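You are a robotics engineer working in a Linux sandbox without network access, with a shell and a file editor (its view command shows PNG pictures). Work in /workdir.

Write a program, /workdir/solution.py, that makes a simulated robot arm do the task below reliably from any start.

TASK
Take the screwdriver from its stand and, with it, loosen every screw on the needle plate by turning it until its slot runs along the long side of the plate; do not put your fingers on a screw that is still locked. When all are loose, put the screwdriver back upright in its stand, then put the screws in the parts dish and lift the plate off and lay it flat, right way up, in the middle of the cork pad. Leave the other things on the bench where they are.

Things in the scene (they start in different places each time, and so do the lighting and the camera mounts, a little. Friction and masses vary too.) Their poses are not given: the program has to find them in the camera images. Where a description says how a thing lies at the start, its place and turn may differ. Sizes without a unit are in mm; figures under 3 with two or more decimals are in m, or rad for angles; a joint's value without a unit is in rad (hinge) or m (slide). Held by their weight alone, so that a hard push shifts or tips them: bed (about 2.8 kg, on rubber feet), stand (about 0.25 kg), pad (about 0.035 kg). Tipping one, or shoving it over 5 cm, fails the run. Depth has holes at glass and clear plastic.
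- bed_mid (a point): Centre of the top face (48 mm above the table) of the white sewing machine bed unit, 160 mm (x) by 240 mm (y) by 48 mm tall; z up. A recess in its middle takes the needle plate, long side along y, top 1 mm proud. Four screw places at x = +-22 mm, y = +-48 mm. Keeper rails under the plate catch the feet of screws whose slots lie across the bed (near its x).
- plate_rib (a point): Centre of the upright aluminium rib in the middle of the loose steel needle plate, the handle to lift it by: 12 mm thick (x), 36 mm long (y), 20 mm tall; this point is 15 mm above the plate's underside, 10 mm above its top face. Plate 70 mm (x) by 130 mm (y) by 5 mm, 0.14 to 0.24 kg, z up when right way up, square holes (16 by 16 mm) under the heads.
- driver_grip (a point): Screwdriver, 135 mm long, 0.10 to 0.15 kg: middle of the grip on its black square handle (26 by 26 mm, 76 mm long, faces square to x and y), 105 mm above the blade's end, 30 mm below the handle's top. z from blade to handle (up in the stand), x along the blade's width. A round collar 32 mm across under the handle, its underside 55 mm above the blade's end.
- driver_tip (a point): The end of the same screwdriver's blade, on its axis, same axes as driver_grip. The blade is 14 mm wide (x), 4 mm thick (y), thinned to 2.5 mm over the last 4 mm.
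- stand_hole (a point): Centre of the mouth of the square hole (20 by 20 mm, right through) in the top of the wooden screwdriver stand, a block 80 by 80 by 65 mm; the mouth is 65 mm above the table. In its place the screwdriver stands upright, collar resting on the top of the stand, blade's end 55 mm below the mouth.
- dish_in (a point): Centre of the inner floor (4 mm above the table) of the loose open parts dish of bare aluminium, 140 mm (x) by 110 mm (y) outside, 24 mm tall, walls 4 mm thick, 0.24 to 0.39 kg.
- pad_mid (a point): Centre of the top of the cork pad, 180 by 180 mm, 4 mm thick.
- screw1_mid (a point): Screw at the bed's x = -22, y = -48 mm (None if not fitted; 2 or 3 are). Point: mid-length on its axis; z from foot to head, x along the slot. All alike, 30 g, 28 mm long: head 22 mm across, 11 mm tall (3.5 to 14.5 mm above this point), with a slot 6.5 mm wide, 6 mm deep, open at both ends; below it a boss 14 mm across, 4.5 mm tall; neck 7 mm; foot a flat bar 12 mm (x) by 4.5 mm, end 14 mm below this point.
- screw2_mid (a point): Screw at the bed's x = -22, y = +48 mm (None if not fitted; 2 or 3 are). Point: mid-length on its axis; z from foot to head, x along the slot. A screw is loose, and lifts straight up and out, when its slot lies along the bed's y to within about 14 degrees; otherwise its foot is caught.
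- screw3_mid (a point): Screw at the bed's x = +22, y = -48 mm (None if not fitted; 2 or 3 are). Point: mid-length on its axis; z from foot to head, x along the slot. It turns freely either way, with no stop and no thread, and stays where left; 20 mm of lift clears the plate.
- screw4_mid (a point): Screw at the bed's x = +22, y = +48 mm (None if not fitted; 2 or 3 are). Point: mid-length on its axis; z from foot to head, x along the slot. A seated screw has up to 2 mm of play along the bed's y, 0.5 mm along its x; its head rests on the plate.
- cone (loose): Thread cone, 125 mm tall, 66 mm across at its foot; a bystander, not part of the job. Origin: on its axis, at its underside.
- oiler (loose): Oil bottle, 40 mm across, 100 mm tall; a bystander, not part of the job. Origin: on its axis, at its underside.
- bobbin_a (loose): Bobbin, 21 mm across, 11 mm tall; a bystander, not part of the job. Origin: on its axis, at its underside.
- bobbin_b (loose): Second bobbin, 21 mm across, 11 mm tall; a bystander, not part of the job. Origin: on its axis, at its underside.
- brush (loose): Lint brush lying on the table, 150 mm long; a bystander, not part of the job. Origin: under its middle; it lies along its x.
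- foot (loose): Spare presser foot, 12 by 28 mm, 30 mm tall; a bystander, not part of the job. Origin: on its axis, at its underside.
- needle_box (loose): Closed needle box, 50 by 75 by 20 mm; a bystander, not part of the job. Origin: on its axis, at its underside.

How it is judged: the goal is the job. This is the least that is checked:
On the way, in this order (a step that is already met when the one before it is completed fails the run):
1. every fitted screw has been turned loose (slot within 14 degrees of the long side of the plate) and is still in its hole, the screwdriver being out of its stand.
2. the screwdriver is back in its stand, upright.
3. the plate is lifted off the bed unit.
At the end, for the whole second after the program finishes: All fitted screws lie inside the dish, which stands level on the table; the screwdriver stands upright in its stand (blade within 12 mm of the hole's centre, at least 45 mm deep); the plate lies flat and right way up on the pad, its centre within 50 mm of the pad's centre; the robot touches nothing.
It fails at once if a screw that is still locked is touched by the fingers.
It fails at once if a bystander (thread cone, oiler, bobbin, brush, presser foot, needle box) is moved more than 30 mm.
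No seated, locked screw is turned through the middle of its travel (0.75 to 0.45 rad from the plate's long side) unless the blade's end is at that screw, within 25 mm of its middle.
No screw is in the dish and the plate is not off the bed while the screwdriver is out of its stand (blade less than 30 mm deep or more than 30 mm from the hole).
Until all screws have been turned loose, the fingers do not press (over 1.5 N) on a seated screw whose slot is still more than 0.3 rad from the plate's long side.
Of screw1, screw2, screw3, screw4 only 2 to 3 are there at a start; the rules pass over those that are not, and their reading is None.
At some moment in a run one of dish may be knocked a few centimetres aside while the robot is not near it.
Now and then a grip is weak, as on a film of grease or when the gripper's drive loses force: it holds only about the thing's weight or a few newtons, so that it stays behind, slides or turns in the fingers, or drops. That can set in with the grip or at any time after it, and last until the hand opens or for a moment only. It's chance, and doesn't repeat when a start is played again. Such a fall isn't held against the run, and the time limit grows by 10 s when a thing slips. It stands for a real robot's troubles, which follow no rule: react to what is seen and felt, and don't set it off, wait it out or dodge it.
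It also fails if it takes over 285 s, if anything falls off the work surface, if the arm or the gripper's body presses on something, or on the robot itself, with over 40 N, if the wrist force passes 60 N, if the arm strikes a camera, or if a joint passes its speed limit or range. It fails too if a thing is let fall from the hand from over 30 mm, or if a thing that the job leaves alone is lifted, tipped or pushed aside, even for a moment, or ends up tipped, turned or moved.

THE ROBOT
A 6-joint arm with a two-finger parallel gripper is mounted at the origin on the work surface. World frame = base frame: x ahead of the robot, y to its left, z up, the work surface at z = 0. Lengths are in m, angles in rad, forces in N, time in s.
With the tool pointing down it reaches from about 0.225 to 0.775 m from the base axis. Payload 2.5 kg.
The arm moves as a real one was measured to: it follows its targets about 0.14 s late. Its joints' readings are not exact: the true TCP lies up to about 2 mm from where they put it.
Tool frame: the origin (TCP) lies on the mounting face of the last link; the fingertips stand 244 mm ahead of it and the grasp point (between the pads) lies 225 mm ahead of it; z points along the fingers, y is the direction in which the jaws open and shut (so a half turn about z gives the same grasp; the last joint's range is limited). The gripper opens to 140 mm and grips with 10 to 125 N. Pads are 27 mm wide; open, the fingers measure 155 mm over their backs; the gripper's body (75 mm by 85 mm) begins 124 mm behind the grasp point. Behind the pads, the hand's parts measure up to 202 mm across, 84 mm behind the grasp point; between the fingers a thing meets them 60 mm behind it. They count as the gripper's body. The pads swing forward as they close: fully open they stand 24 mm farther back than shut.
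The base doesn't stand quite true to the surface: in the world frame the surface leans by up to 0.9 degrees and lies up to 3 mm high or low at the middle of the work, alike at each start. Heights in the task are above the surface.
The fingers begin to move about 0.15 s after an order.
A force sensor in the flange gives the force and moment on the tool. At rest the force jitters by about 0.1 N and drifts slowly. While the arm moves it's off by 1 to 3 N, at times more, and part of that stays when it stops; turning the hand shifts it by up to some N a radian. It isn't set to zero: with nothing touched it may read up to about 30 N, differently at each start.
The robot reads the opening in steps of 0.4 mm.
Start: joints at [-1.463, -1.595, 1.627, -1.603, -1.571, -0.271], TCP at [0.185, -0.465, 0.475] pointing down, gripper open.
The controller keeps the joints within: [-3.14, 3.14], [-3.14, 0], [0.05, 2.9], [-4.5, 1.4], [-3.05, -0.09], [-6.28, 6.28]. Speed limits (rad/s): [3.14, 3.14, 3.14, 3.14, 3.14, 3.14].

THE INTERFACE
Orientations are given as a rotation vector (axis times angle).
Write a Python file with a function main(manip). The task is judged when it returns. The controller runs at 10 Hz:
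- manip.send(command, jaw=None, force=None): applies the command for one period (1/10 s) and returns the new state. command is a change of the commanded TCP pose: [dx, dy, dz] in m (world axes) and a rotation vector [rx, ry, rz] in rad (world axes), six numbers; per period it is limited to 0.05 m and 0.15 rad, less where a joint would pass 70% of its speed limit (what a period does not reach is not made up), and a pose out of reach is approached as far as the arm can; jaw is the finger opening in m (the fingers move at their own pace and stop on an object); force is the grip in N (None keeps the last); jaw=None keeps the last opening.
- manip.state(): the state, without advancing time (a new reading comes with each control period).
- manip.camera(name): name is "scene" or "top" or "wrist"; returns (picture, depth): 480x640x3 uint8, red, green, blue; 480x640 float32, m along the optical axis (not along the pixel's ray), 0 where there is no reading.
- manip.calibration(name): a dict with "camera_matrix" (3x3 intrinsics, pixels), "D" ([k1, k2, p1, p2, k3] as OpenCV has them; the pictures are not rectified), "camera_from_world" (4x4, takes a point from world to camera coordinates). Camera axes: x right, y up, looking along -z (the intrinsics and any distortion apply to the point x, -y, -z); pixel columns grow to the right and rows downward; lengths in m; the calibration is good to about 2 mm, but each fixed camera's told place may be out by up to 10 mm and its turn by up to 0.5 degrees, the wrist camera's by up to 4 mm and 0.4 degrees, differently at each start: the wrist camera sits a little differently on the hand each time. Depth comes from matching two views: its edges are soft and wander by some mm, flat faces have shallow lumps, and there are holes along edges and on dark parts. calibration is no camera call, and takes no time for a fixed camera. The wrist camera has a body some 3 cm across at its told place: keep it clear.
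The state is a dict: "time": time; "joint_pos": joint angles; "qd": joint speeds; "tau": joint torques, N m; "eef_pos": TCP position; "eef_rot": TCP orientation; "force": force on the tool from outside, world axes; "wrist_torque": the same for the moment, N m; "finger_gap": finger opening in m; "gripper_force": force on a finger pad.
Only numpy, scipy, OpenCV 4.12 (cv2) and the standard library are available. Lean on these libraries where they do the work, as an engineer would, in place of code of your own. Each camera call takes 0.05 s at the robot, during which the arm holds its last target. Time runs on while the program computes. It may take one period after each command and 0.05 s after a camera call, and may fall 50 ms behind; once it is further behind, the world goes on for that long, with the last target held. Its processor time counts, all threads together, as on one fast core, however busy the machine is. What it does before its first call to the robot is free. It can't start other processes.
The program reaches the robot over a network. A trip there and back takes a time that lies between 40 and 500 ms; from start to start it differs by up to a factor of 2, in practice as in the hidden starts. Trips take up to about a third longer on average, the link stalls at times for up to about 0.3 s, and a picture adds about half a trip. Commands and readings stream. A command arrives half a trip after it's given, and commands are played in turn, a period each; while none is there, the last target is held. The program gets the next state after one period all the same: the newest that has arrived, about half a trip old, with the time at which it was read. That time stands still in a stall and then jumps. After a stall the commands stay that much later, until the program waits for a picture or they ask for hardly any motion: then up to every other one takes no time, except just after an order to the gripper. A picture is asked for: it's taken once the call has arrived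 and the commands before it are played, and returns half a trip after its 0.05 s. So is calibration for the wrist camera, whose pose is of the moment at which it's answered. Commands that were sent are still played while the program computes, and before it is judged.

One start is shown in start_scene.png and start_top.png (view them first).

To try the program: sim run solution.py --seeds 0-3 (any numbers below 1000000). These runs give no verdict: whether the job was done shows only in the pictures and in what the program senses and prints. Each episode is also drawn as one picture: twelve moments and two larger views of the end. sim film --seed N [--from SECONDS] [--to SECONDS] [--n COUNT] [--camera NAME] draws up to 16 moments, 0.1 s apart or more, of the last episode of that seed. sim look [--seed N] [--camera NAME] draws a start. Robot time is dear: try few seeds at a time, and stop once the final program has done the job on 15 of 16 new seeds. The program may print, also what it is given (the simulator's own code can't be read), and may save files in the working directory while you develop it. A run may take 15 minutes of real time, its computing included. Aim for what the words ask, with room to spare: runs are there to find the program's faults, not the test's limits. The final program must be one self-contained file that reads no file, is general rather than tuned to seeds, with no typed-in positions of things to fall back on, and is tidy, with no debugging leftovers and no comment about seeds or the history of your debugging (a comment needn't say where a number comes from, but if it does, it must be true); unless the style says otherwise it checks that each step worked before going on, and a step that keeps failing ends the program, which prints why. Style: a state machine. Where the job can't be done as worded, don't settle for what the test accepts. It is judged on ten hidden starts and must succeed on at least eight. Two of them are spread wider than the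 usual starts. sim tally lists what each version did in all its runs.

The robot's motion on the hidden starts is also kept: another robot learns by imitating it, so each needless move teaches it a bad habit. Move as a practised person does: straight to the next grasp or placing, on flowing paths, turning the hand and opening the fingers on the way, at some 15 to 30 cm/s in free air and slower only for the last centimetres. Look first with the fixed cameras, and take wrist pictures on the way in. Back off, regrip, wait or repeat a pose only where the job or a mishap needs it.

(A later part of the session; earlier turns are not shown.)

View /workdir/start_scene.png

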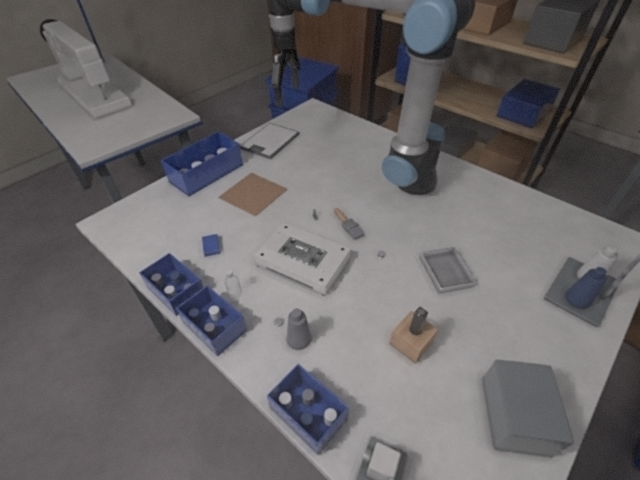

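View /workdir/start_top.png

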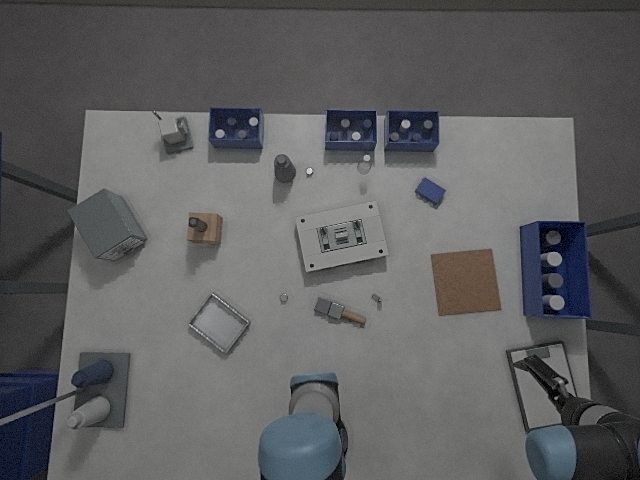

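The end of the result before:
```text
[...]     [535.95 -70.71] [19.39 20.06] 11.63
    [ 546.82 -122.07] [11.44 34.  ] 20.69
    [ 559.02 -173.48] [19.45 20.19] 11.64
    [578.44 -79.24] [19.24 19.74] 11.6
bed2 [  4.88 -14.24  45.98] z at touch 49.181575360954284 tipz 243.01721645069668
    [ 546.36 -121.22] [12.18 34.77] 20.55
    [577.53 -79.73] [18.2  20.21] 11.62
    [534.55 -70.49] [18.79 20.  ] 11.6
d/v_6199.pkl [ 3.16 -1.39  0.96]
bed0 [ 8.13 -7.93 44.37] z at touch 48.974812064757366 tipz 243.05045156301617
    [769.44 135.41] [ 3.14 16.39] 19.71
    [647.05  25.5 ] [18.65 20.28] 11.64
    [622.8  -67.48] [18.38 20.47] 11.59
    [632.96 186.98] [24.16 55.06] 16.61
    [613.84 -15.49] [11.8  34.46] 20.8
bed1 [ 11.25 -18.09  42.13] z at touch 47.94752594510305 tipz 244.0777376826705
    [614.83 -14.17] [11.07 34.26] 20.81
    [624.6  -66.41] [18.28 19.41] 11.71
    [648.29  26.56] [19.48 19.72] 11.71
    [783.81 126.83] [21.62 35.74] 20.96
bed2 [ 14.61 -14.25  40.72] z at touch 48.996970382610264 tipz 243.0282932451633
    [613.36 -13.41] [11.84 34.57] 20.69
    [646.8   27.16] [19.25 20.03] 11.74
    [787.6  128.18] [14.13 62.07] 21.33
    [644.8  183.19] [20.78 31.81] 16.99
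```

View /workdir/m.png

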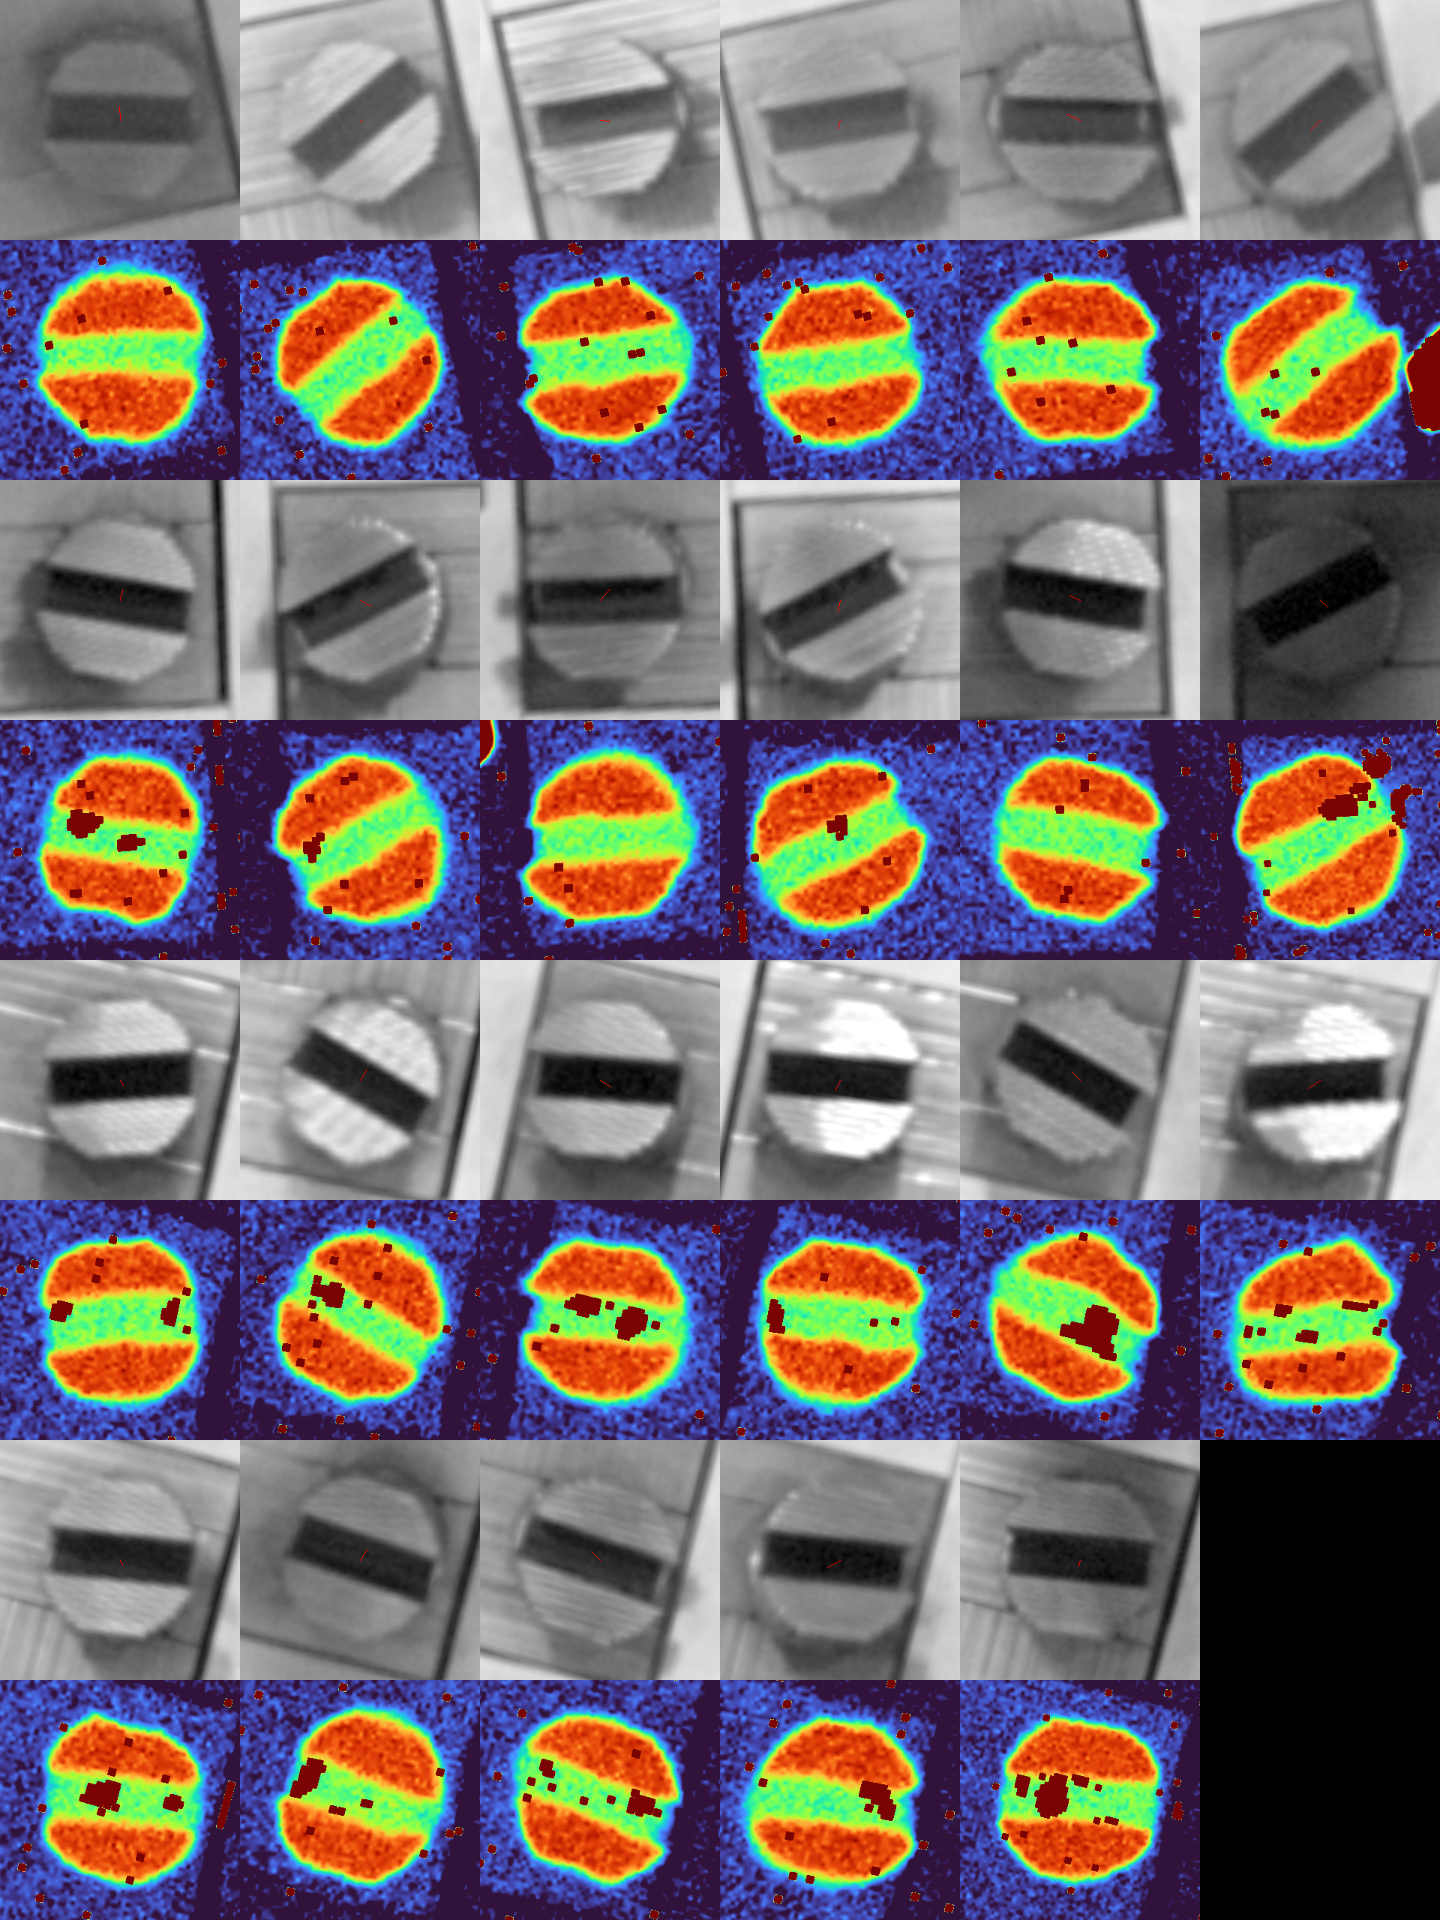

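```bash
cd /workdir; cat > part2.py <<'E'


# ---------------------------------------------------------------- finding things

def surface(view, prior, centre, radius):
    """The plane of the large flat face that lies near the plane `prior` around `centre`."""
    points = view.points[view.near(centre, radius)][::7].astype(float)
    points[:, 2] -= level(prior, points)
    points = points[np.abs(points[:, 2]) < 15 * MM]
    if len(points) < 100:
        return prior
    return prior + fit_plane(points, np.array([8, 4, 2.5, 1.5]) * MM)


def find_rectangle(view, mask, size, slack):
    """Centre and short-side direction of the blob of the mask that best matches `size`."""
    found = [rectangle(blob) for blob in view.blobs(mask, 100)]
    found = [(np.abs(sides - size).max(), centre, angle) for centre, sides, angle in found]
    if not found or min(f[0] for f in found) > slack:
        return None
    return min(found, key=lambda f: f[0])[1:]


def find_dish(view, table, centre, reach):
    """Pose of the dish's floor within `reach` of `centre`, by matching its rim in a height map."""
    cell, half = 4 * MM, 26
    cells = int(2 * reach / cell) + 2 * half + 1
    corner = np.asarray(centre[:2]) - cell * (cells - 1) / 2
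    points = view.points[view.valid]
    points = points[::1 + len(points[np.abs(points[:, 0] - centre[0]) < 0.05]) // 30000]
    height = points[:, 2] - level(table, points)
    index = np.rint((points[:, :2] - corner) / cell).astype(int)
    keep = ((index >= 0) & (index < cells)).all(axis=1) & (height > -0.01) & (height < 0.16)
    index, height = index[keep] @ [cells, 1], height[keep]
    evidence = np.where(height < 1.4 * DISH_TALL, np.clip(height, 0, 0.6 * DISH_TALL), -0.2 * DISH_TALL)
    total, count = (np.bincount(index, weights, cells * cells) for weights in (evidence, None))
    heights = np.float32(total / np.maximum(count, 1)).reshape(cells, cells)

    offsets = np.dstack(np.mgrid[-half:half + 1, -half:half + 1]) * cell
    best = (-1.0, None, None)
    for angle in np.radians(np.arange(0, 180, 5)):
        off_rim = (np.abs(offsets @ turn("z", angle)[:2, :2]) - (np.array(DISH_SIZE) - DISH_WALL) / 2).max(axis=2)
        rim = np.exp(-0.5 * (off_rim / cell) ** 2)
        beside = np.exp(-0.5 * ((np.abs(off_rim) - 3 * cell) / cell) ** 2)
        scores = cv2.matchTemplate(heights, np.float32(rim / rim.sum() - beside / beside.sum()), cv2.TM_CCORR)
        _, score, _, (j, i) = cv2.minMaxLoc(scores)
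        if score > best[0]:
            best = (score, corner + (np.array([i, j]) + half) * cell, angle)
    score, middle, angle = best
    if score < 2.2 * MM:
        return None
    return flat([*middle, level(table, middle) + DISH_WALL], angle)


class Layout:
    """Where things are on the bench, from the overhead picture."""

    def __init__(self, view):
        middle = np.array([0.5, 0.0])
        x, y = view.points[..., 0], view.points[..., 1]
        bench = view.valid & (x > 0.12) & (x < 0.9) & (np.abs(y) < 0.65)
        self.table = fit_plane(view.points[bench & (np.abs(view.points[..., 2]) < 0.03)][::7].astype(float),
                               np.array([12, 6, 4, 3]) * MM)
        height = view.points[..., 2] - level(self.table, view.points)
        brown = bench & view.brown()
        self.bed = self.locate("bed", view, bench & (np.abs(height - 0.057) < 0.02), BED_SIZE, BED_TOP)
        self.stand = self.locate("stand", view, brown & (np.abs(height - STAND_TOP) < 0.012), STAND_SIZE, STAND_TOP)
        self.pad = self.locate("pad", view, brown & (height < 0.012), PAD_SIZE, PAD_THICK)
        self.dish = find_dish(view, self.table, middle, 0.5)
        if self.dish is None:
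            raise Failure("the dish is not in sight")
        raised = bench & (height > 7 * MM) & (height < 0.2)
        self.obstacles = view.points[ndimage.binary_opening(raised, np.ones((2, 2)))].astype(float)
        self.fitted = []
        for place in SCREW_PLACES:
            heights = height[view.near(apply(self.bed, [*place, 0]), 9 * MM)]
            self.fitted.append(len(heights) < 5 or np.median(heights) > BED_TOP + 2 * MM)

    def locate(self, name, view, mask, size, top):
        found = find_rectangle(view, mask, size, 25 * MM)
        if found is None:
            raise Failure(f"the {name} is not in sight")
        centre, angle = found
        return flat([*centre, level(self.table, centre) + top], angle)

    def shift(self, by):
        """Take out the overhead camera's error of place."""
        self.bed, self.stand, self.pad, self.dish = (
            shifted(pose, by) for pose in (self.bed, self.stand, self.pad, self.dish))
        self.obstacles += by
        self.table[2] += by[2] - self.table[:2] @ by[:2]


def heights_on(view, centre, half, step=0.5 * MM):
    """Offsets of a level grid around `centre` and the height above it of what is seen through each node."""
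    ticks = np.arange(-half, half + step / 2, step)
    offsets = np.dstack([*np.meshgrid(ticks, ticks), np.zeros((len(ticks), len(ticks)))])
    heights = np.where(view.valid, view.points[..., 2], np.float32(np.nan))
    return offsets, view.sample(heights, centre + offsets) - centre[2]


def find_top(view, centre, radius, low, high):
    """The points of the level face that is the largest between two heights near `centre`."""
    z = view.points[..., 2]
    mask = view.near(centre, radius) & (z > low) & (z < high)
    if mask.sum() < 200:
        return None
    counts, edges = np.histogram(z[mask], np.arange(low, high + MM, MM))
    top = edges[np.convolve(counts, np.ones(3), "same").argmax()] + 0.5 * MM
    blobs = view.blobs(mask & (np.abs(z - top) < 2 * MM), 200)
    return max(blobs, key=len) if blobs else None


def find_stand(view, stand):
    """Pose of the stand's top face, given roughly."""
    points = find_top(view, stand[:3, 3], 0.085, stand[2, 3] - 0.016, stand[2, 3] + 0.016)
    if points is None:
        return None
    centre, sides, angle = rectangle(points)
    if np.abs(sides - STAND_SIZE).max() > 8 * MM:
        return None
    return flat([*centre, np.median(points[:, 2])], angle)


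def find_hole(view, stand):
    """Centre of the mouth of the empty stand's hole; None unless all of it is in sight."""
    offsets, heights = heights_on(view, stand[:3, 3], 22 * MM)
    sunk = ndimage.binary_opening(~(heights > -2 * MM), np.ones((5, 5)))
    if not 330 < sunk.sum() * 0.25 < 470:
        return None
    centre = offsets[sunk].mean(axis=0)
    in_hole = np.linalg.norm(offsets - centre, axis=2) < 13 * MM
    return None if (heights[in_hole] > 5 * MM).mean() > 0.03 else stand[:3, 3] + centre


def find_handle(view, stand):
    """Pose of the top of the screwdriver's handle, upright in the stand; its yaw is known to a quarter turn."""
    top = stand[2, 3] + DRIVER_LONG - BLADE_IN_STAND
    points = find_top(view, stand[:3, 3], 0.035, top - 6 * MM, top + 6 * MM)
    if points is None:
        return None
    centre, sides, angle = rectangle(points)
    if np.abs(sides - HANDLE_WIDE).max() > 6 * MM:
        return None
    return flat([*centre, np.median(points[:, 2])], angle)


def driver_in_hand(lean, x, z):
    """Tool-frame pose of the blade's end (z up the handle, x to the camera's side).

    The handle lies between the pads, leaning by `lean`, with the middle of its top at (x, 0, z).
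    """
    axes = down(0.0) @ turn("y", -lean)
    return frame(axes, np.array([x, 0.0, z]) - axes[:, 2] * DRIVER_LONG)


def find_held_driver(view, expected):
    """Tool-frame pose of the held screwdriver, from the top and the near face of its handle."""
    points = local(view.hand, view.points[view.valid & (view.depth < 0.3)][::3])
    points = points[(np.abs(points[:, 1]) < 7 * MM) & (np.hypot(points[:, 0], points[:, 2] - GRASP_Z) < 0.075)]
    if len(points) < 150:
        return None

    def off_handle(x):
        seen = local(driver_in_hand(*x), points)
        beyond = np.c_[np.abs(seen[:, 0]) - HANDLE_WIDE / 2, np.abs(seen[:, 2] - DRIVER_LONG + 38 * MM) - 38 * MM]
        return beyond.max(axis=1)

    top = apply(expected, [0, 0, DRIVER_LONG])
    lean = np.arctan2(-expected[0, 2], -expected[2, 2])
    for nudge in (0.0, 0.3, -0.3, 0.7, -0.7):
        x = np.array([lean + nudge, top[0], top[2]])
        for scale in (5 * MM, 0.4 * MM):
            x = optimize.least_squares(off_handle, x, loss="cauchy", f_scale=scale,
                                       x_scale=[0.02, MM, MM], max_nfev=25).x
        if (np.abs(off_handle(x)) < MM).mean() > 0.8:
            return driver_in_hand(*x)
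    return None


def blade_is_broadside(view, driver):
    """Whether the blade's width lies along the y of the held screwdriver's pose `driver`."""
    points = local(driver, view.points[view.near(driver[:3, 3], 12 * MM)])
    points = points[(points[:, 2] > -2 * MM) & (points[:, 2] < 10 * MM)]
    if len(points) < 15:
        return None
    return np.ptp(np.percentile(points[:, 1], [5, 95])) > 8 * MM


def inspect_place(view, head, slack):
    """What is at a screw place whose head's top is expected within `slack` of the point `head`.

    Returns ("screw", pose of the head's top with x along the slot), ("empty", None) or ("hidden", None).
    """
    offsets, heights = heights_on(view, head, HEAD_RADIUS + 3 * MM + slack)
    from_expected = np.linalg.norm(offsets, axis=2)
    top = np.abs(heights) < 2.5 * MM
    ticks = np.arange(-22, 23)
    disc = np.float32(np.hypot(*np.meshgrid(ticks, ticks)) <= 22)
    cover = cv2.filter2D(np.float32(top), -1, disc, borderType=cv2.BORDER_CONSTANT) * (from_expected <= slack)
    centre = offsets[np.unravel_index(cover.argmax(), cover.shape)]
    if cover.max() * 0.25 < 60:
        low = (heights[from_expected < HEAD_RADIUS] < -8 * MM).mean()
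        blocked = (heights[from_expected < HEAD_RADIUS] > 4 * MM).mean()
        return ("empty" if low > 0.6 and blocked < 0.2 else "hidden"), None
    around = np.linalg.norm(offsets - centre, axis=2) < HEAD_RADIUS + 2 * MM
    top &= around
    if (heights[around] > 4 * MM).mean() > 0.03 or not 150 < top.sum() * 0.25 < 320:
        return "hidden", None

    centre = head + offsets[top].mean(axis=0) + UP * np.median(heights[top])
    along = np.linalg.eigh(np.cov(offsets[top][:, :2].T))[1][:, 0]
    angle = np.arctan2(along[1], along[0])
    wall = np.array([[-HEAD_RADIUS, -SLOT_WIDE / 2, 0], [HEAD_RADIUS, -SLOT_WIDE / 2, 0]])
    parts = [np.vstack(pair) for pair in zip(outline(wall, 14), outline(-wall, 14))]

    def pose(x):
        return flat(centre + x[0] * heading(angle + np.pi / 2), angle + x[1] / HEAD_RADIUS)

    x, miss = view.fit_edges(lambda x: [apply(pose(x), part) for part in parts], np.zeros(2), (4, 2))
    trusted = miss < 0.8 and abs(x[0]) < 1.8 * MM and abs(x[1]) < 3 * MM
    return "screw", pose(x if trusted else np.zeros(2))
E
cat > a.py <<E
import pickle,glob,time
exec(open('part1.py').read()+open('part2.py').read().replace('    if score < 2.2','    print("dishscore",score)\n    if score < 2.2').replace('    trusted =','    print("       ",x*1e3,miss,top.sum()/4)\n    trusted ='))
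np.set_printoptions(precision=2,suppress=True,linewidth=200)
def H(s): return frame(Rotation.from_rotvec(s['eef_rot']).as_matrix(),s['eef_pos'])
pp=lambda T:None if T is None else np.r_[T[:3,3]*1e3,np.degrees(yaw_of(T))]
for f in sorted(glob.glob('d/f*')):
    o=pickle.load(open(f,'rb'));im,d,c=o['top'];L=Lens(c);t=time.time();Y=Layout(View(im,d,L,L.told_pose));print(time.time()-t,pp(Y.dish),Y.fitted)
for f in sorted(glob.glob('d/v_*')):
    o=pickle.load(open(f,'rb'));im,d,c,s=o['start'];L=Lens(c);M=np.linalg.inv(H(s))@L.told_pose
    C=hand_eye_correction(View(im,d,L,H(s)@M,H(s)));print(f,C[:3,3]*1e3);M=C@M
    im,d,c,s=o['top'];Lt=Lens(c);Y=Layout(View(im,d,Lt,Lt.told_pose))
    def V(k):
        im,d,c,s=o[k];return View(im,d,L,H(s)@M,H(s))
    v=V('stand');st=find_stand(v,Y.stand);print('stand',pp(Y.stand),pp(st));Y.shift(st[:3,3]-Y.stand[:3,3]);h=find_handle(v,st);print('handle',pp(h));print('dish',pp(Y.dish),pp(find_dish(v,Y.table,Y.dish[:3,3],.08)))
    for k in ['grip','lift','over']:
        v=V(k);t=time.time();g=find_held_driver(v,driver_in_hand(.1,0,.195));print(k,round(time.time()-t,3),g[:3,3]*1e3,np.degrees(np.arctan2(-g[0,2],-g[2,2])),pp(v.hand@g),(v.hand@g)[:3,2]*57.3,blade_is_broadside(v,v.hand@g),find_hole(v,st))
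    for k in ['bed0','bed1','bed2','over']:
        v=V(k);pl=surface(v,Y.table+[0,0,BED_TOP],Y.bed[:3,3],.11)
        for p in SCREW_PLACES:
            q=apply(Y.bed,[*p,0]);q[2]=level(pl,q)+.012;r=inspect_place(v,q,.012);print('  ',k,q*1e3,r[0],pp(r[1]))
E
python3 a.py
```

```text
dishscore 0.006106463260948658
0.08635497093200684 [564.   420.     4.31 170.  ] [np.False_, np.False_, np.True_, np.True_]
dishscore 0.006235489156097174
0.07842588424682617 [548.   272.     7.74  65.  ] [np.False_, np.True_, np.True_, np.True_]
dishscore 0.00625689048320055
0.08685517311096191 [652.   292.     2.69  40.  ] [np.True_, np.True_, np.True_, np.False_]
dishscore 0.0058974032290279865
0.0776205062866211 [664.   248.     2.61 120.  ] [np.False_, np.True_, np.True_, np.True_]
dishscore 0.006211975589394569
0.07895469665527344 [496.   272.    -6.09  25.  ] [np.False_, np.True_, np.False_, np.True_]
dishscore 0.006002465263009071
0.07856869697570801 [680.   220.    -2.75   5.  ] [np.True_, np.False_, np.True_, np.True_]
dishscore 0.006679963320493698
0.08153176307678223 [656.   280.     1.97  70.  ] [np.True_, np.False_, np.True_, np.True_]
dishscore 0.006069917231798172
0.07955241203308105 [620.   308.    -2.86 140.  ] [np.True_, np.True_, np.True_, np.False_]
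d/v_4337.pkl [2.55 2.23 0.53]
dishscore 0.006021522451192141
stand [515.49 345.87  62.82 -76.01] [522.95 333.46  62.55 -74.3 ]
handle [522.83 335.12 142.84 -76.85]
dishscore 0.005886162631213665
dish [671.46 235.58   2.25 120.  ] [671.46 231.58   2.25 115.  ]
Traceback (most recent call last):
  File "/workdir/a.py", line 16, in <module>
    v=V(k);t=time.time();g=find_held_driver(v,driver_in_hand(.1,0,.195));print(k,round(time.time()-t,3),g[:3,3]*1e3,np.degrees(np.arctan2(-g[0,2],-g[2,2])),pp(v.hand@g),(v.hand@g)[:3,2]*57.3,blade_is_broadside(v,v.hand@g),find_hole(v,st))
                                                                                                        ~^^^^^^
TypeError: 'NoneType' object is not subscriptable
```

```bash
cd /workdir; cat > b.py <<E
exec(open('a.py').read().split("for f in")[0])
r=[]
for f in sorted(glob.glob('d/v_*')):
    o=pickle.load(open(f,'rb'));im,d,c,s=o['start'];L=Lens(c);M=np.linalg.inv(H(s))@L.told_pose
    C=hand_eye_correction(View(im,d,L,H(s)@M,H(s)));M=C@M
    im,d,c,s=o['lift'];v=View(im,d,L,H(s)@M,H(s));p=local(v.hand,v.points[v.valid])*1e3;p=p[(abs(p[:,1])<7)&(p[:,2]<345)]
    I=np.zeros((1100,450,3),'u1');I[((p[:,2]-130)*5).astype(int).clip(0,1099),(p[:,0]*5+200).astype(int).clip(0,449)]=255;r.append(I)
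cv2.imwrite('m.png',np.hstack(r))
E
python3 b.py
```

View /workdir/m.png

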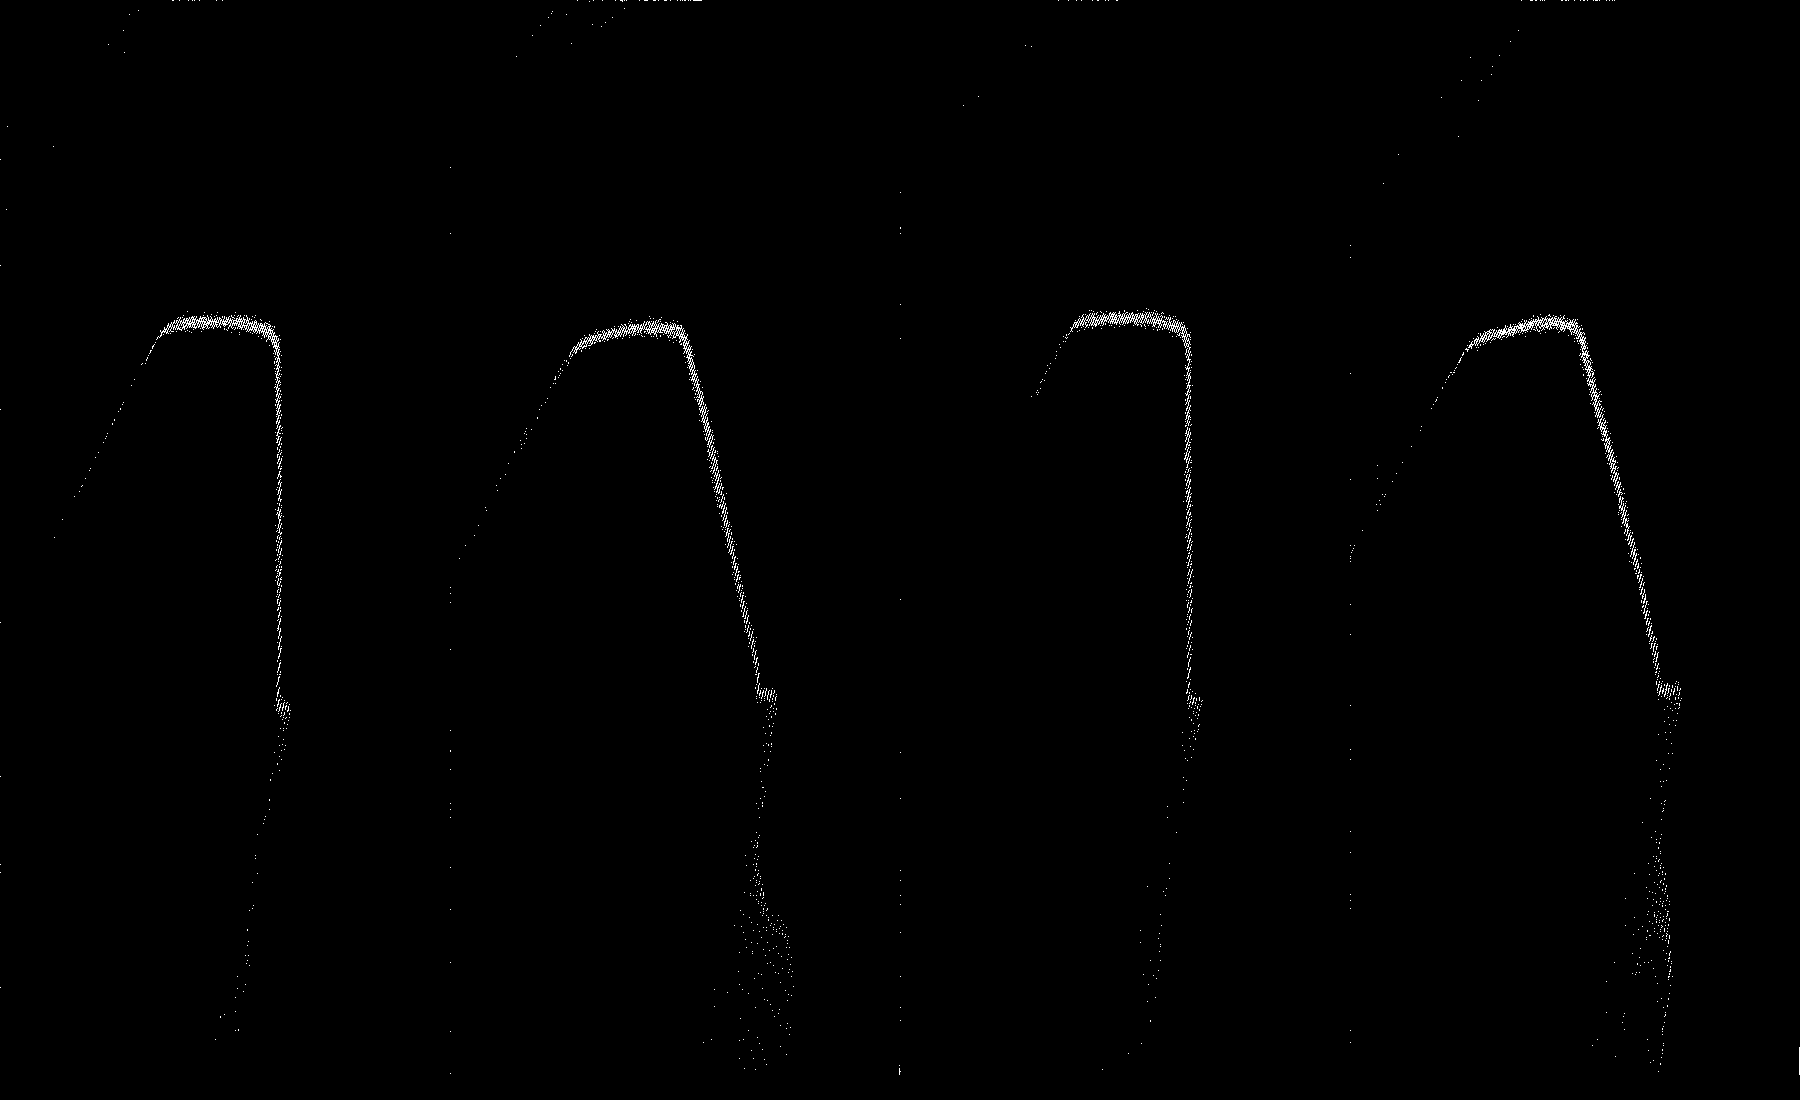

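```bash
cd /workdir; python3 - <<'E'
s=open('part2.py').read()
a=s.index('    def off_handle(x):');b=s.index('def blade_is_broadside')
s=s[:a]+'''    def off_faces(x, points):
        seen = local(driver_in_hand(*x), points)
        return np.c_[seen[:, 0] - HANDLE_WIDE / 2, seen[:, 2] - DRIVER_LONG]

    def fit(x, points, scale):
        return optimize.least_squares(lambda x: off_faces(x, points).max(axis=1), x, loss="cauchy",
                                      f_scale=scale, x_scale=[0.02, MM, MM], max_nfev=25).x

    top = apply(expected, [0, 0, DRIVER_LONG])
    for nudge in (0.0, 0.3, -0.3, 0.7, -0.7):
        x = fit(np.array([lean_of(expected) + nudge, top[0], top[2]]), points, 2 * MM)
        off_side, off_top = off_faces(x, points).T
        on_side = (np.abs(off_side) < 2 * MM) & (off_top < -8 * MM) & (off_top > -70 * MM)
        on_top = (np.abs(off_top) < 3 * MM) & (np.abs(off_side + HANDLE_WIDE / 2) < 6 * MM)
        on_either = np.abs(np.maximum(off_side, off_top)) < 2.5 * MM
        if on_either.mean() > 0.7 and min(on_side.sum(), on_top.sum()) > 25:
            return driver_in_hand(*fit(x, points[on_side | on_top], 0.5 * MM))
    return None


'''+s[b:]
s=s.replace("GRASP_Z) < 0.075)]","GRASP_Z) < 0.065)]")
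s=s.replace('''def find_held_driver''','''def lean_of(driver):
    return np.arctan2(-driver[0, 2], -driver[2, 2])


def find_held_driver''')
open('part2.py','w').write(s)
E
python3 a.py | tail -n +17
```

```text
d/v_4337.pkl [2.55 2.23 0.53]
dishscore 0.006021522451192141
stand [515.49 345.87  62.82 -76.01] [522.95 333.46  62.55 -74.3 ]
handle [522.83 335.12 142.84 -76.85]
dishscore 0.005886162631213665
dish [671.46 235.58   2.25 120.  ] [671.46 231.58   2.25 115.  ]
grip 0.014 [  4.03   0.   329.47] 0.7205473424201407 [524.08 337.65   8.76  12.32] [-0.73 -0.17 57.3 ] None None
lift 0.009 [  3.29   0.   329.46] 0.28912497510065405 [523.1  337.38  88.44  12.32] [-0.27 -0.06 57.3 ] True None
over 0.009 [  3.19   0.   329.37] 0.28182246744794465 [436.82 119.69  95.55  12.32] [-0.26 -0.06 57.3 ] True [0.52 0.33 0.06]
   bed0 [430.5   55.46  59.5 ] empty None
        [-0.69  0.86] 0.37142584695941716 198.0
   bed0 [409.75 149.19  58.14] screw [ 409.09  146.11   57.83 -170.49]
        [0.13 0.27] 0.2096178735646725 229.75
   bed0 [473.46  64.97  59.69] screw [472.63  61.45  59.2  178.2 ]
        [-0.41 -0.02] 0.3770278053643962 193.5
   bed0 [452.71 158.7   58.32] screw [ 451.57  155.58   57.94 -139.99]
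   bed1 [430.5   55.46  59.33] empty None
        [-0.56 -0.36] 0.275240752631358 208.25
   bed1 [409.75 149.19  57.92] screw [ 410.18  147.6    57.47 -170.37]
        [ 0.35 -0.2 ] 0.3469739977794854 217.25
   bed1 [473.46  64.97  59.82] screw [473.21  63.1   59.37 178.65]
        [-0.96 -2.6 ] 0.2743130309749039 207.0
   bed1 [452.71 158.7   58.41] screw [ 452.61  156.48   58.04 -140.4 ]
   bed2 [430.5   55.46  59.92] hidden None
        [0.04 0.04] 0.28192462887574593 201.5
   bed2 [409.75 149.19  58.49] screw [ 408.64  147.73   58.04 -170.95]
   bed2 [473.46  64.97  60.31] hidden None
        [-0.33 -0.93] 0.2666200880260578 198.5
   bed2 [452.71 158.7   58.88] screw [ 451.06  156.85   58.53 -140.11]
   over [430.5   55.46  59.44] empty None
        [0.37 1.16] 0.24982026273239014 181.5
   over [409.75 149.19  58.06] screw [ 409.45  145.95   57.52 -168.2 ]
        [ 0.36 -0.25] 0.2564182051806251 217.5
   over [473.46  64.97  59.6 ] screw [472.55  61.46  59.02 177.95]
        [-1.36 -0.56] 0.31798491839963083 191.5
   over [452.71 158.7   58.22] screw [ 451.63  155.61   57.66 -140.78]
d/v_4571.pkl [ 0.81 -0.55  1.77]
dishscore 0.005631552543491125
stand [379.86 284.25  62.22   5.57] [380.11 292.74  62.09 -84.31]
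handle [379.7  293.55 142.   -67.75]
dishscore 0.0007654465734958649
dish [652.24 300.49   2.69  35.  ] None
grip 0.016 [ 22.33   0.   328.41] 12.262650265959518 [379.43 293.16   7.99  23.21] [-0.27 -0.11 57.3 ] None None
lift 0.01 [ 21.98   0.   328.51] 12.023442635467038 [378.87 292.95  87.67  23.21] [-0.01 -0.   57.3 ] True None
over 0.01 [ 21.88   0.   328.49] 11.985261065824035 [456.95  63.61  94.14  23.2 ] [ 0.03  0.   57.3 ] False None
        [0.13 0.77] 0.3401288767458488 206.5
   bed0 [437.56  23.33  60.1 ] screw [ 435.78   20.6    59.63 -178.02]
        [-0.4  -0.66] 0.1365817768076405 201.75
   bed0 [433.48 119.24  59.  ] screw [ 432.68  116.75   58.49 -151.45]
        [0.33 0.48] 0.43612129796972177 202.25
   bed0 [481.52  25.2   60.35] screw [479.65  21.86  59.84 170.09]
   bed0 [477.44 121.11  59.24] empty None
        [-0.18 -0.83] 0.40879361569495665 189.75
   bed1 [437.56  23.33  59.96] screw [ 436.83   21.35   59.48 -177.96]
        [-0.33 -0.7 ] 0.3748878026365195 210.0
   bed1 [433.48 119.24  58.46] screw [ 433.17  117.16   58.05 -152.28]
        [-0.11 -0.59] 0.42182628823081997 188.5
   bed1 [481.52  25.2   60.54] screw [480.06  22.94  60.01 169.71]
   bed1 [477.44 121.11  59.05] empty None
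   bed2 [437.56  23.33  60.37] hidden None
        [-0.83  0.05] 0.4208941135077614 213.25
   bed2 [433.48 119.24  59.15] screw [ 432.12  118.05   58.61 -152.05]
   bed2 [481.52  25.2   60.92] hidden None
   bed2 [477.44 121.11  59.7 ] empty None
   over [437.56  23.33  60.38] hidden None
        [-0.96 -1.36] 0.27878590983304874 201.5
   over [433.48 119.24  58.98] screw [ 433.24  116.37   58.35 -152.79]
        [1.04 0.84] 0.13472106590290295 185.5
   over [481.52  25.2   60.64] screw [480.82  21.29  59.85 169.03]
   over [477.44 121.11  59.24] empty None
d/v_5555.pkl [ 3.86 -1.21  0.11]
dishscore 0.00609552999958396
stand [559.54 421.27  67.89 -14.5 ] [553.96 421.68  62.7   77.09]
handle [553.68 423.39 142.49 -78.88]
dishscore 0.006297015119343996
dish [538.41 272.42   2.54  65.  ] [534.41 264.42   2.55  65.  ]
grip 0.014 [  6.46   0.   328.76] 0.9178388116830865 [555.94 435.44   8.46  -0.52] [-0.9   0.02 57.29] None None
lift 0.009 [  5.35   0.   328.73] 0.33560345779627637 [554.85 435.46  88.49  -0.52] [-0.32  0.01 57.3 ] None None
over 0.009 [  5.32   0.   328.69] 0.3214362398391701 [ 560.75 -120.66   96.2    -0.52] [-0.31 -0.   57.3 ] True None
   bed0 [ 518.96 -162.42   62.52] empty None
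        [-0.41 -0.24] 0.5522286136198812 207.25
   bed0 [538.77 -68.49  60.98] screw [535.26 -71.9   60.43 175.48]
        [0.48 0.44] 0.43491493730025765 215.5
   bed0 [ 562.02 -171.5    62.92] screw [ 557.46 -174.93   62.43  149.24]
        [-0.6  -0.18] 0.4757108164328166 201.25
   bed0 [581.82 -77.57  61.38] screw [ 577.55  -81.08   60.92 -175.42]
   bed1 [ 518.96 -162.42   61.93] empty None
        [-0.64 -0.17] 0.49171410598194587 207.5
   bed1 [538.77 -68.49  61.22] screw [536.25 -70.32  60.65 174.41]
        [-0.39 -0.15] 0.46358782727406433 192.5
   bed1 [ 562.02 -171.5    62.5 ] screw [ 558.48 -173.08   61.96  150.33]
        [-0.32  0.63] 0.565057606224161 204.75
   bed1 [581.82 -77.57  61.78] screw [ 578.48  -79.61   61.21 -175.12]
   bed2 [ 518.96 -162.42   62.88] hidden None
        [-0.89 -0.06] 0.5103699243350805 196.25
   bed2 [538.77 -68.49  61.59] screw [534.62 -69.98  61.1  176.23]
   bed2 [ 562.02 -171.5    63.23] hidden None
        [-0.86 -0.1 ] 0.36847157786197104 205.75
   bed2 [581.82 -77.57  61.94] screw [ 577.44  -79.2    61.5  -175.63]
   over [ 518.96 -162.42   62.6 ] hidden None
        [-0.51  1.86] 0.24988602491963052 199.25
   over [538.77 -68.49  61.02] screw [535.45 -72.51  60.35 178.79]
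        [0.32 1.19] 0.7289721133625475 209.5
   over [ 562.02 -171.5    63.03] screw [ 557.88 -175.6    62.51  151.8 ]
        [-0.37 -0.6 ] 0.4793580097272142 190.75
   over [581.82 -77.57  61.46] screw [ 577.89  -81.72   61.06 -177.04]
d/v_6199.pkl [ 3.16 -1.39  0.96]
dishscore 0.006364878267049789
stand [652.94 224.41  67.06 -83.33] [648.25 226.23  64.6  -85.62]
handle [647.82 226.36 144.76 -54.29]
dishscore 0.004942776169627905
dish [559.31 421.82   1.91 170.  ] [551.31 421.82   1.86 170.  ]
grip 0.015 [ 23.94   0.   327.21] 13.433635096190839 [652.24 230.54  10.5  -43.11] [-1.07  0.99 57.28] None None
lift 0.012 [ 23.8    0.   327.27] 13.357989049594838 [651.9  230.75  90.13 -43.11] [-0.98  0.93 57.28] True [0.65 0.23 0.06]
over 0.009 [ 23.85   0.   327.25] 13.348924882185017 [621.36 -14.89  94.91 -43.11] [-0.97  0.92 57.28] True None
   bed0 [582.12 -52.96  61.58] empty None
   bed0 [605.39  40.18  61.01] empty None
        [0.29 0.83] 0.2779856197027778 218.25
   bed0 [624.8  -63.63  62.  ] screw [623.07 -67.39  61.46 161.33]
        [-0.75 -1.2 ] 0.2806783275295183 196.25
   bed0 [648.08  29.51  61.42] screw [647.11  25.95  60.94 174.42]
   bed1 [582.12 -52.96  61.7 ] empty None
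   bed1 [605.39  40.18  60.25] empty None
        [ 0.3  -1.37] 0.25362597717313246 206.75
   bed1 [624.8  -63.63  62.38] screw [624.06 -66.53  61.94 161.03]
        [-0.37  0.3 ] 0.49969782666868445 214.0
   bed1 [648.08  29.51  60.93] screw [648.03  26.53  60.57 173.55]
   bed2 [582.12 -52.96  61.99] hidden None
   bed2 [605.39  40.18  61.  ] empty None
   bed2 [624.8  -63.63  62.77] hidden None
        [-0.27  0.19] 0.2616211376840937 213.0
   bed2 [648.08  29.51  61.78] screw [646.85  27.48  61.43 174.12]
   over [582.12 -52.96  61.27] empty None
   over [605.39  40.18  60.54] empty None
        [-0.6   0.19] 0.5538988780166622 197.0
   over [624.8  -63.63  61.76] screw [623.86 -67.23  61.48 159.62]
        [-1.59  1.37] 0.49868626332949856 216.25
   over [648.08  29.51  61.02] screw [648.44  26.26  60.42 173.77]
```

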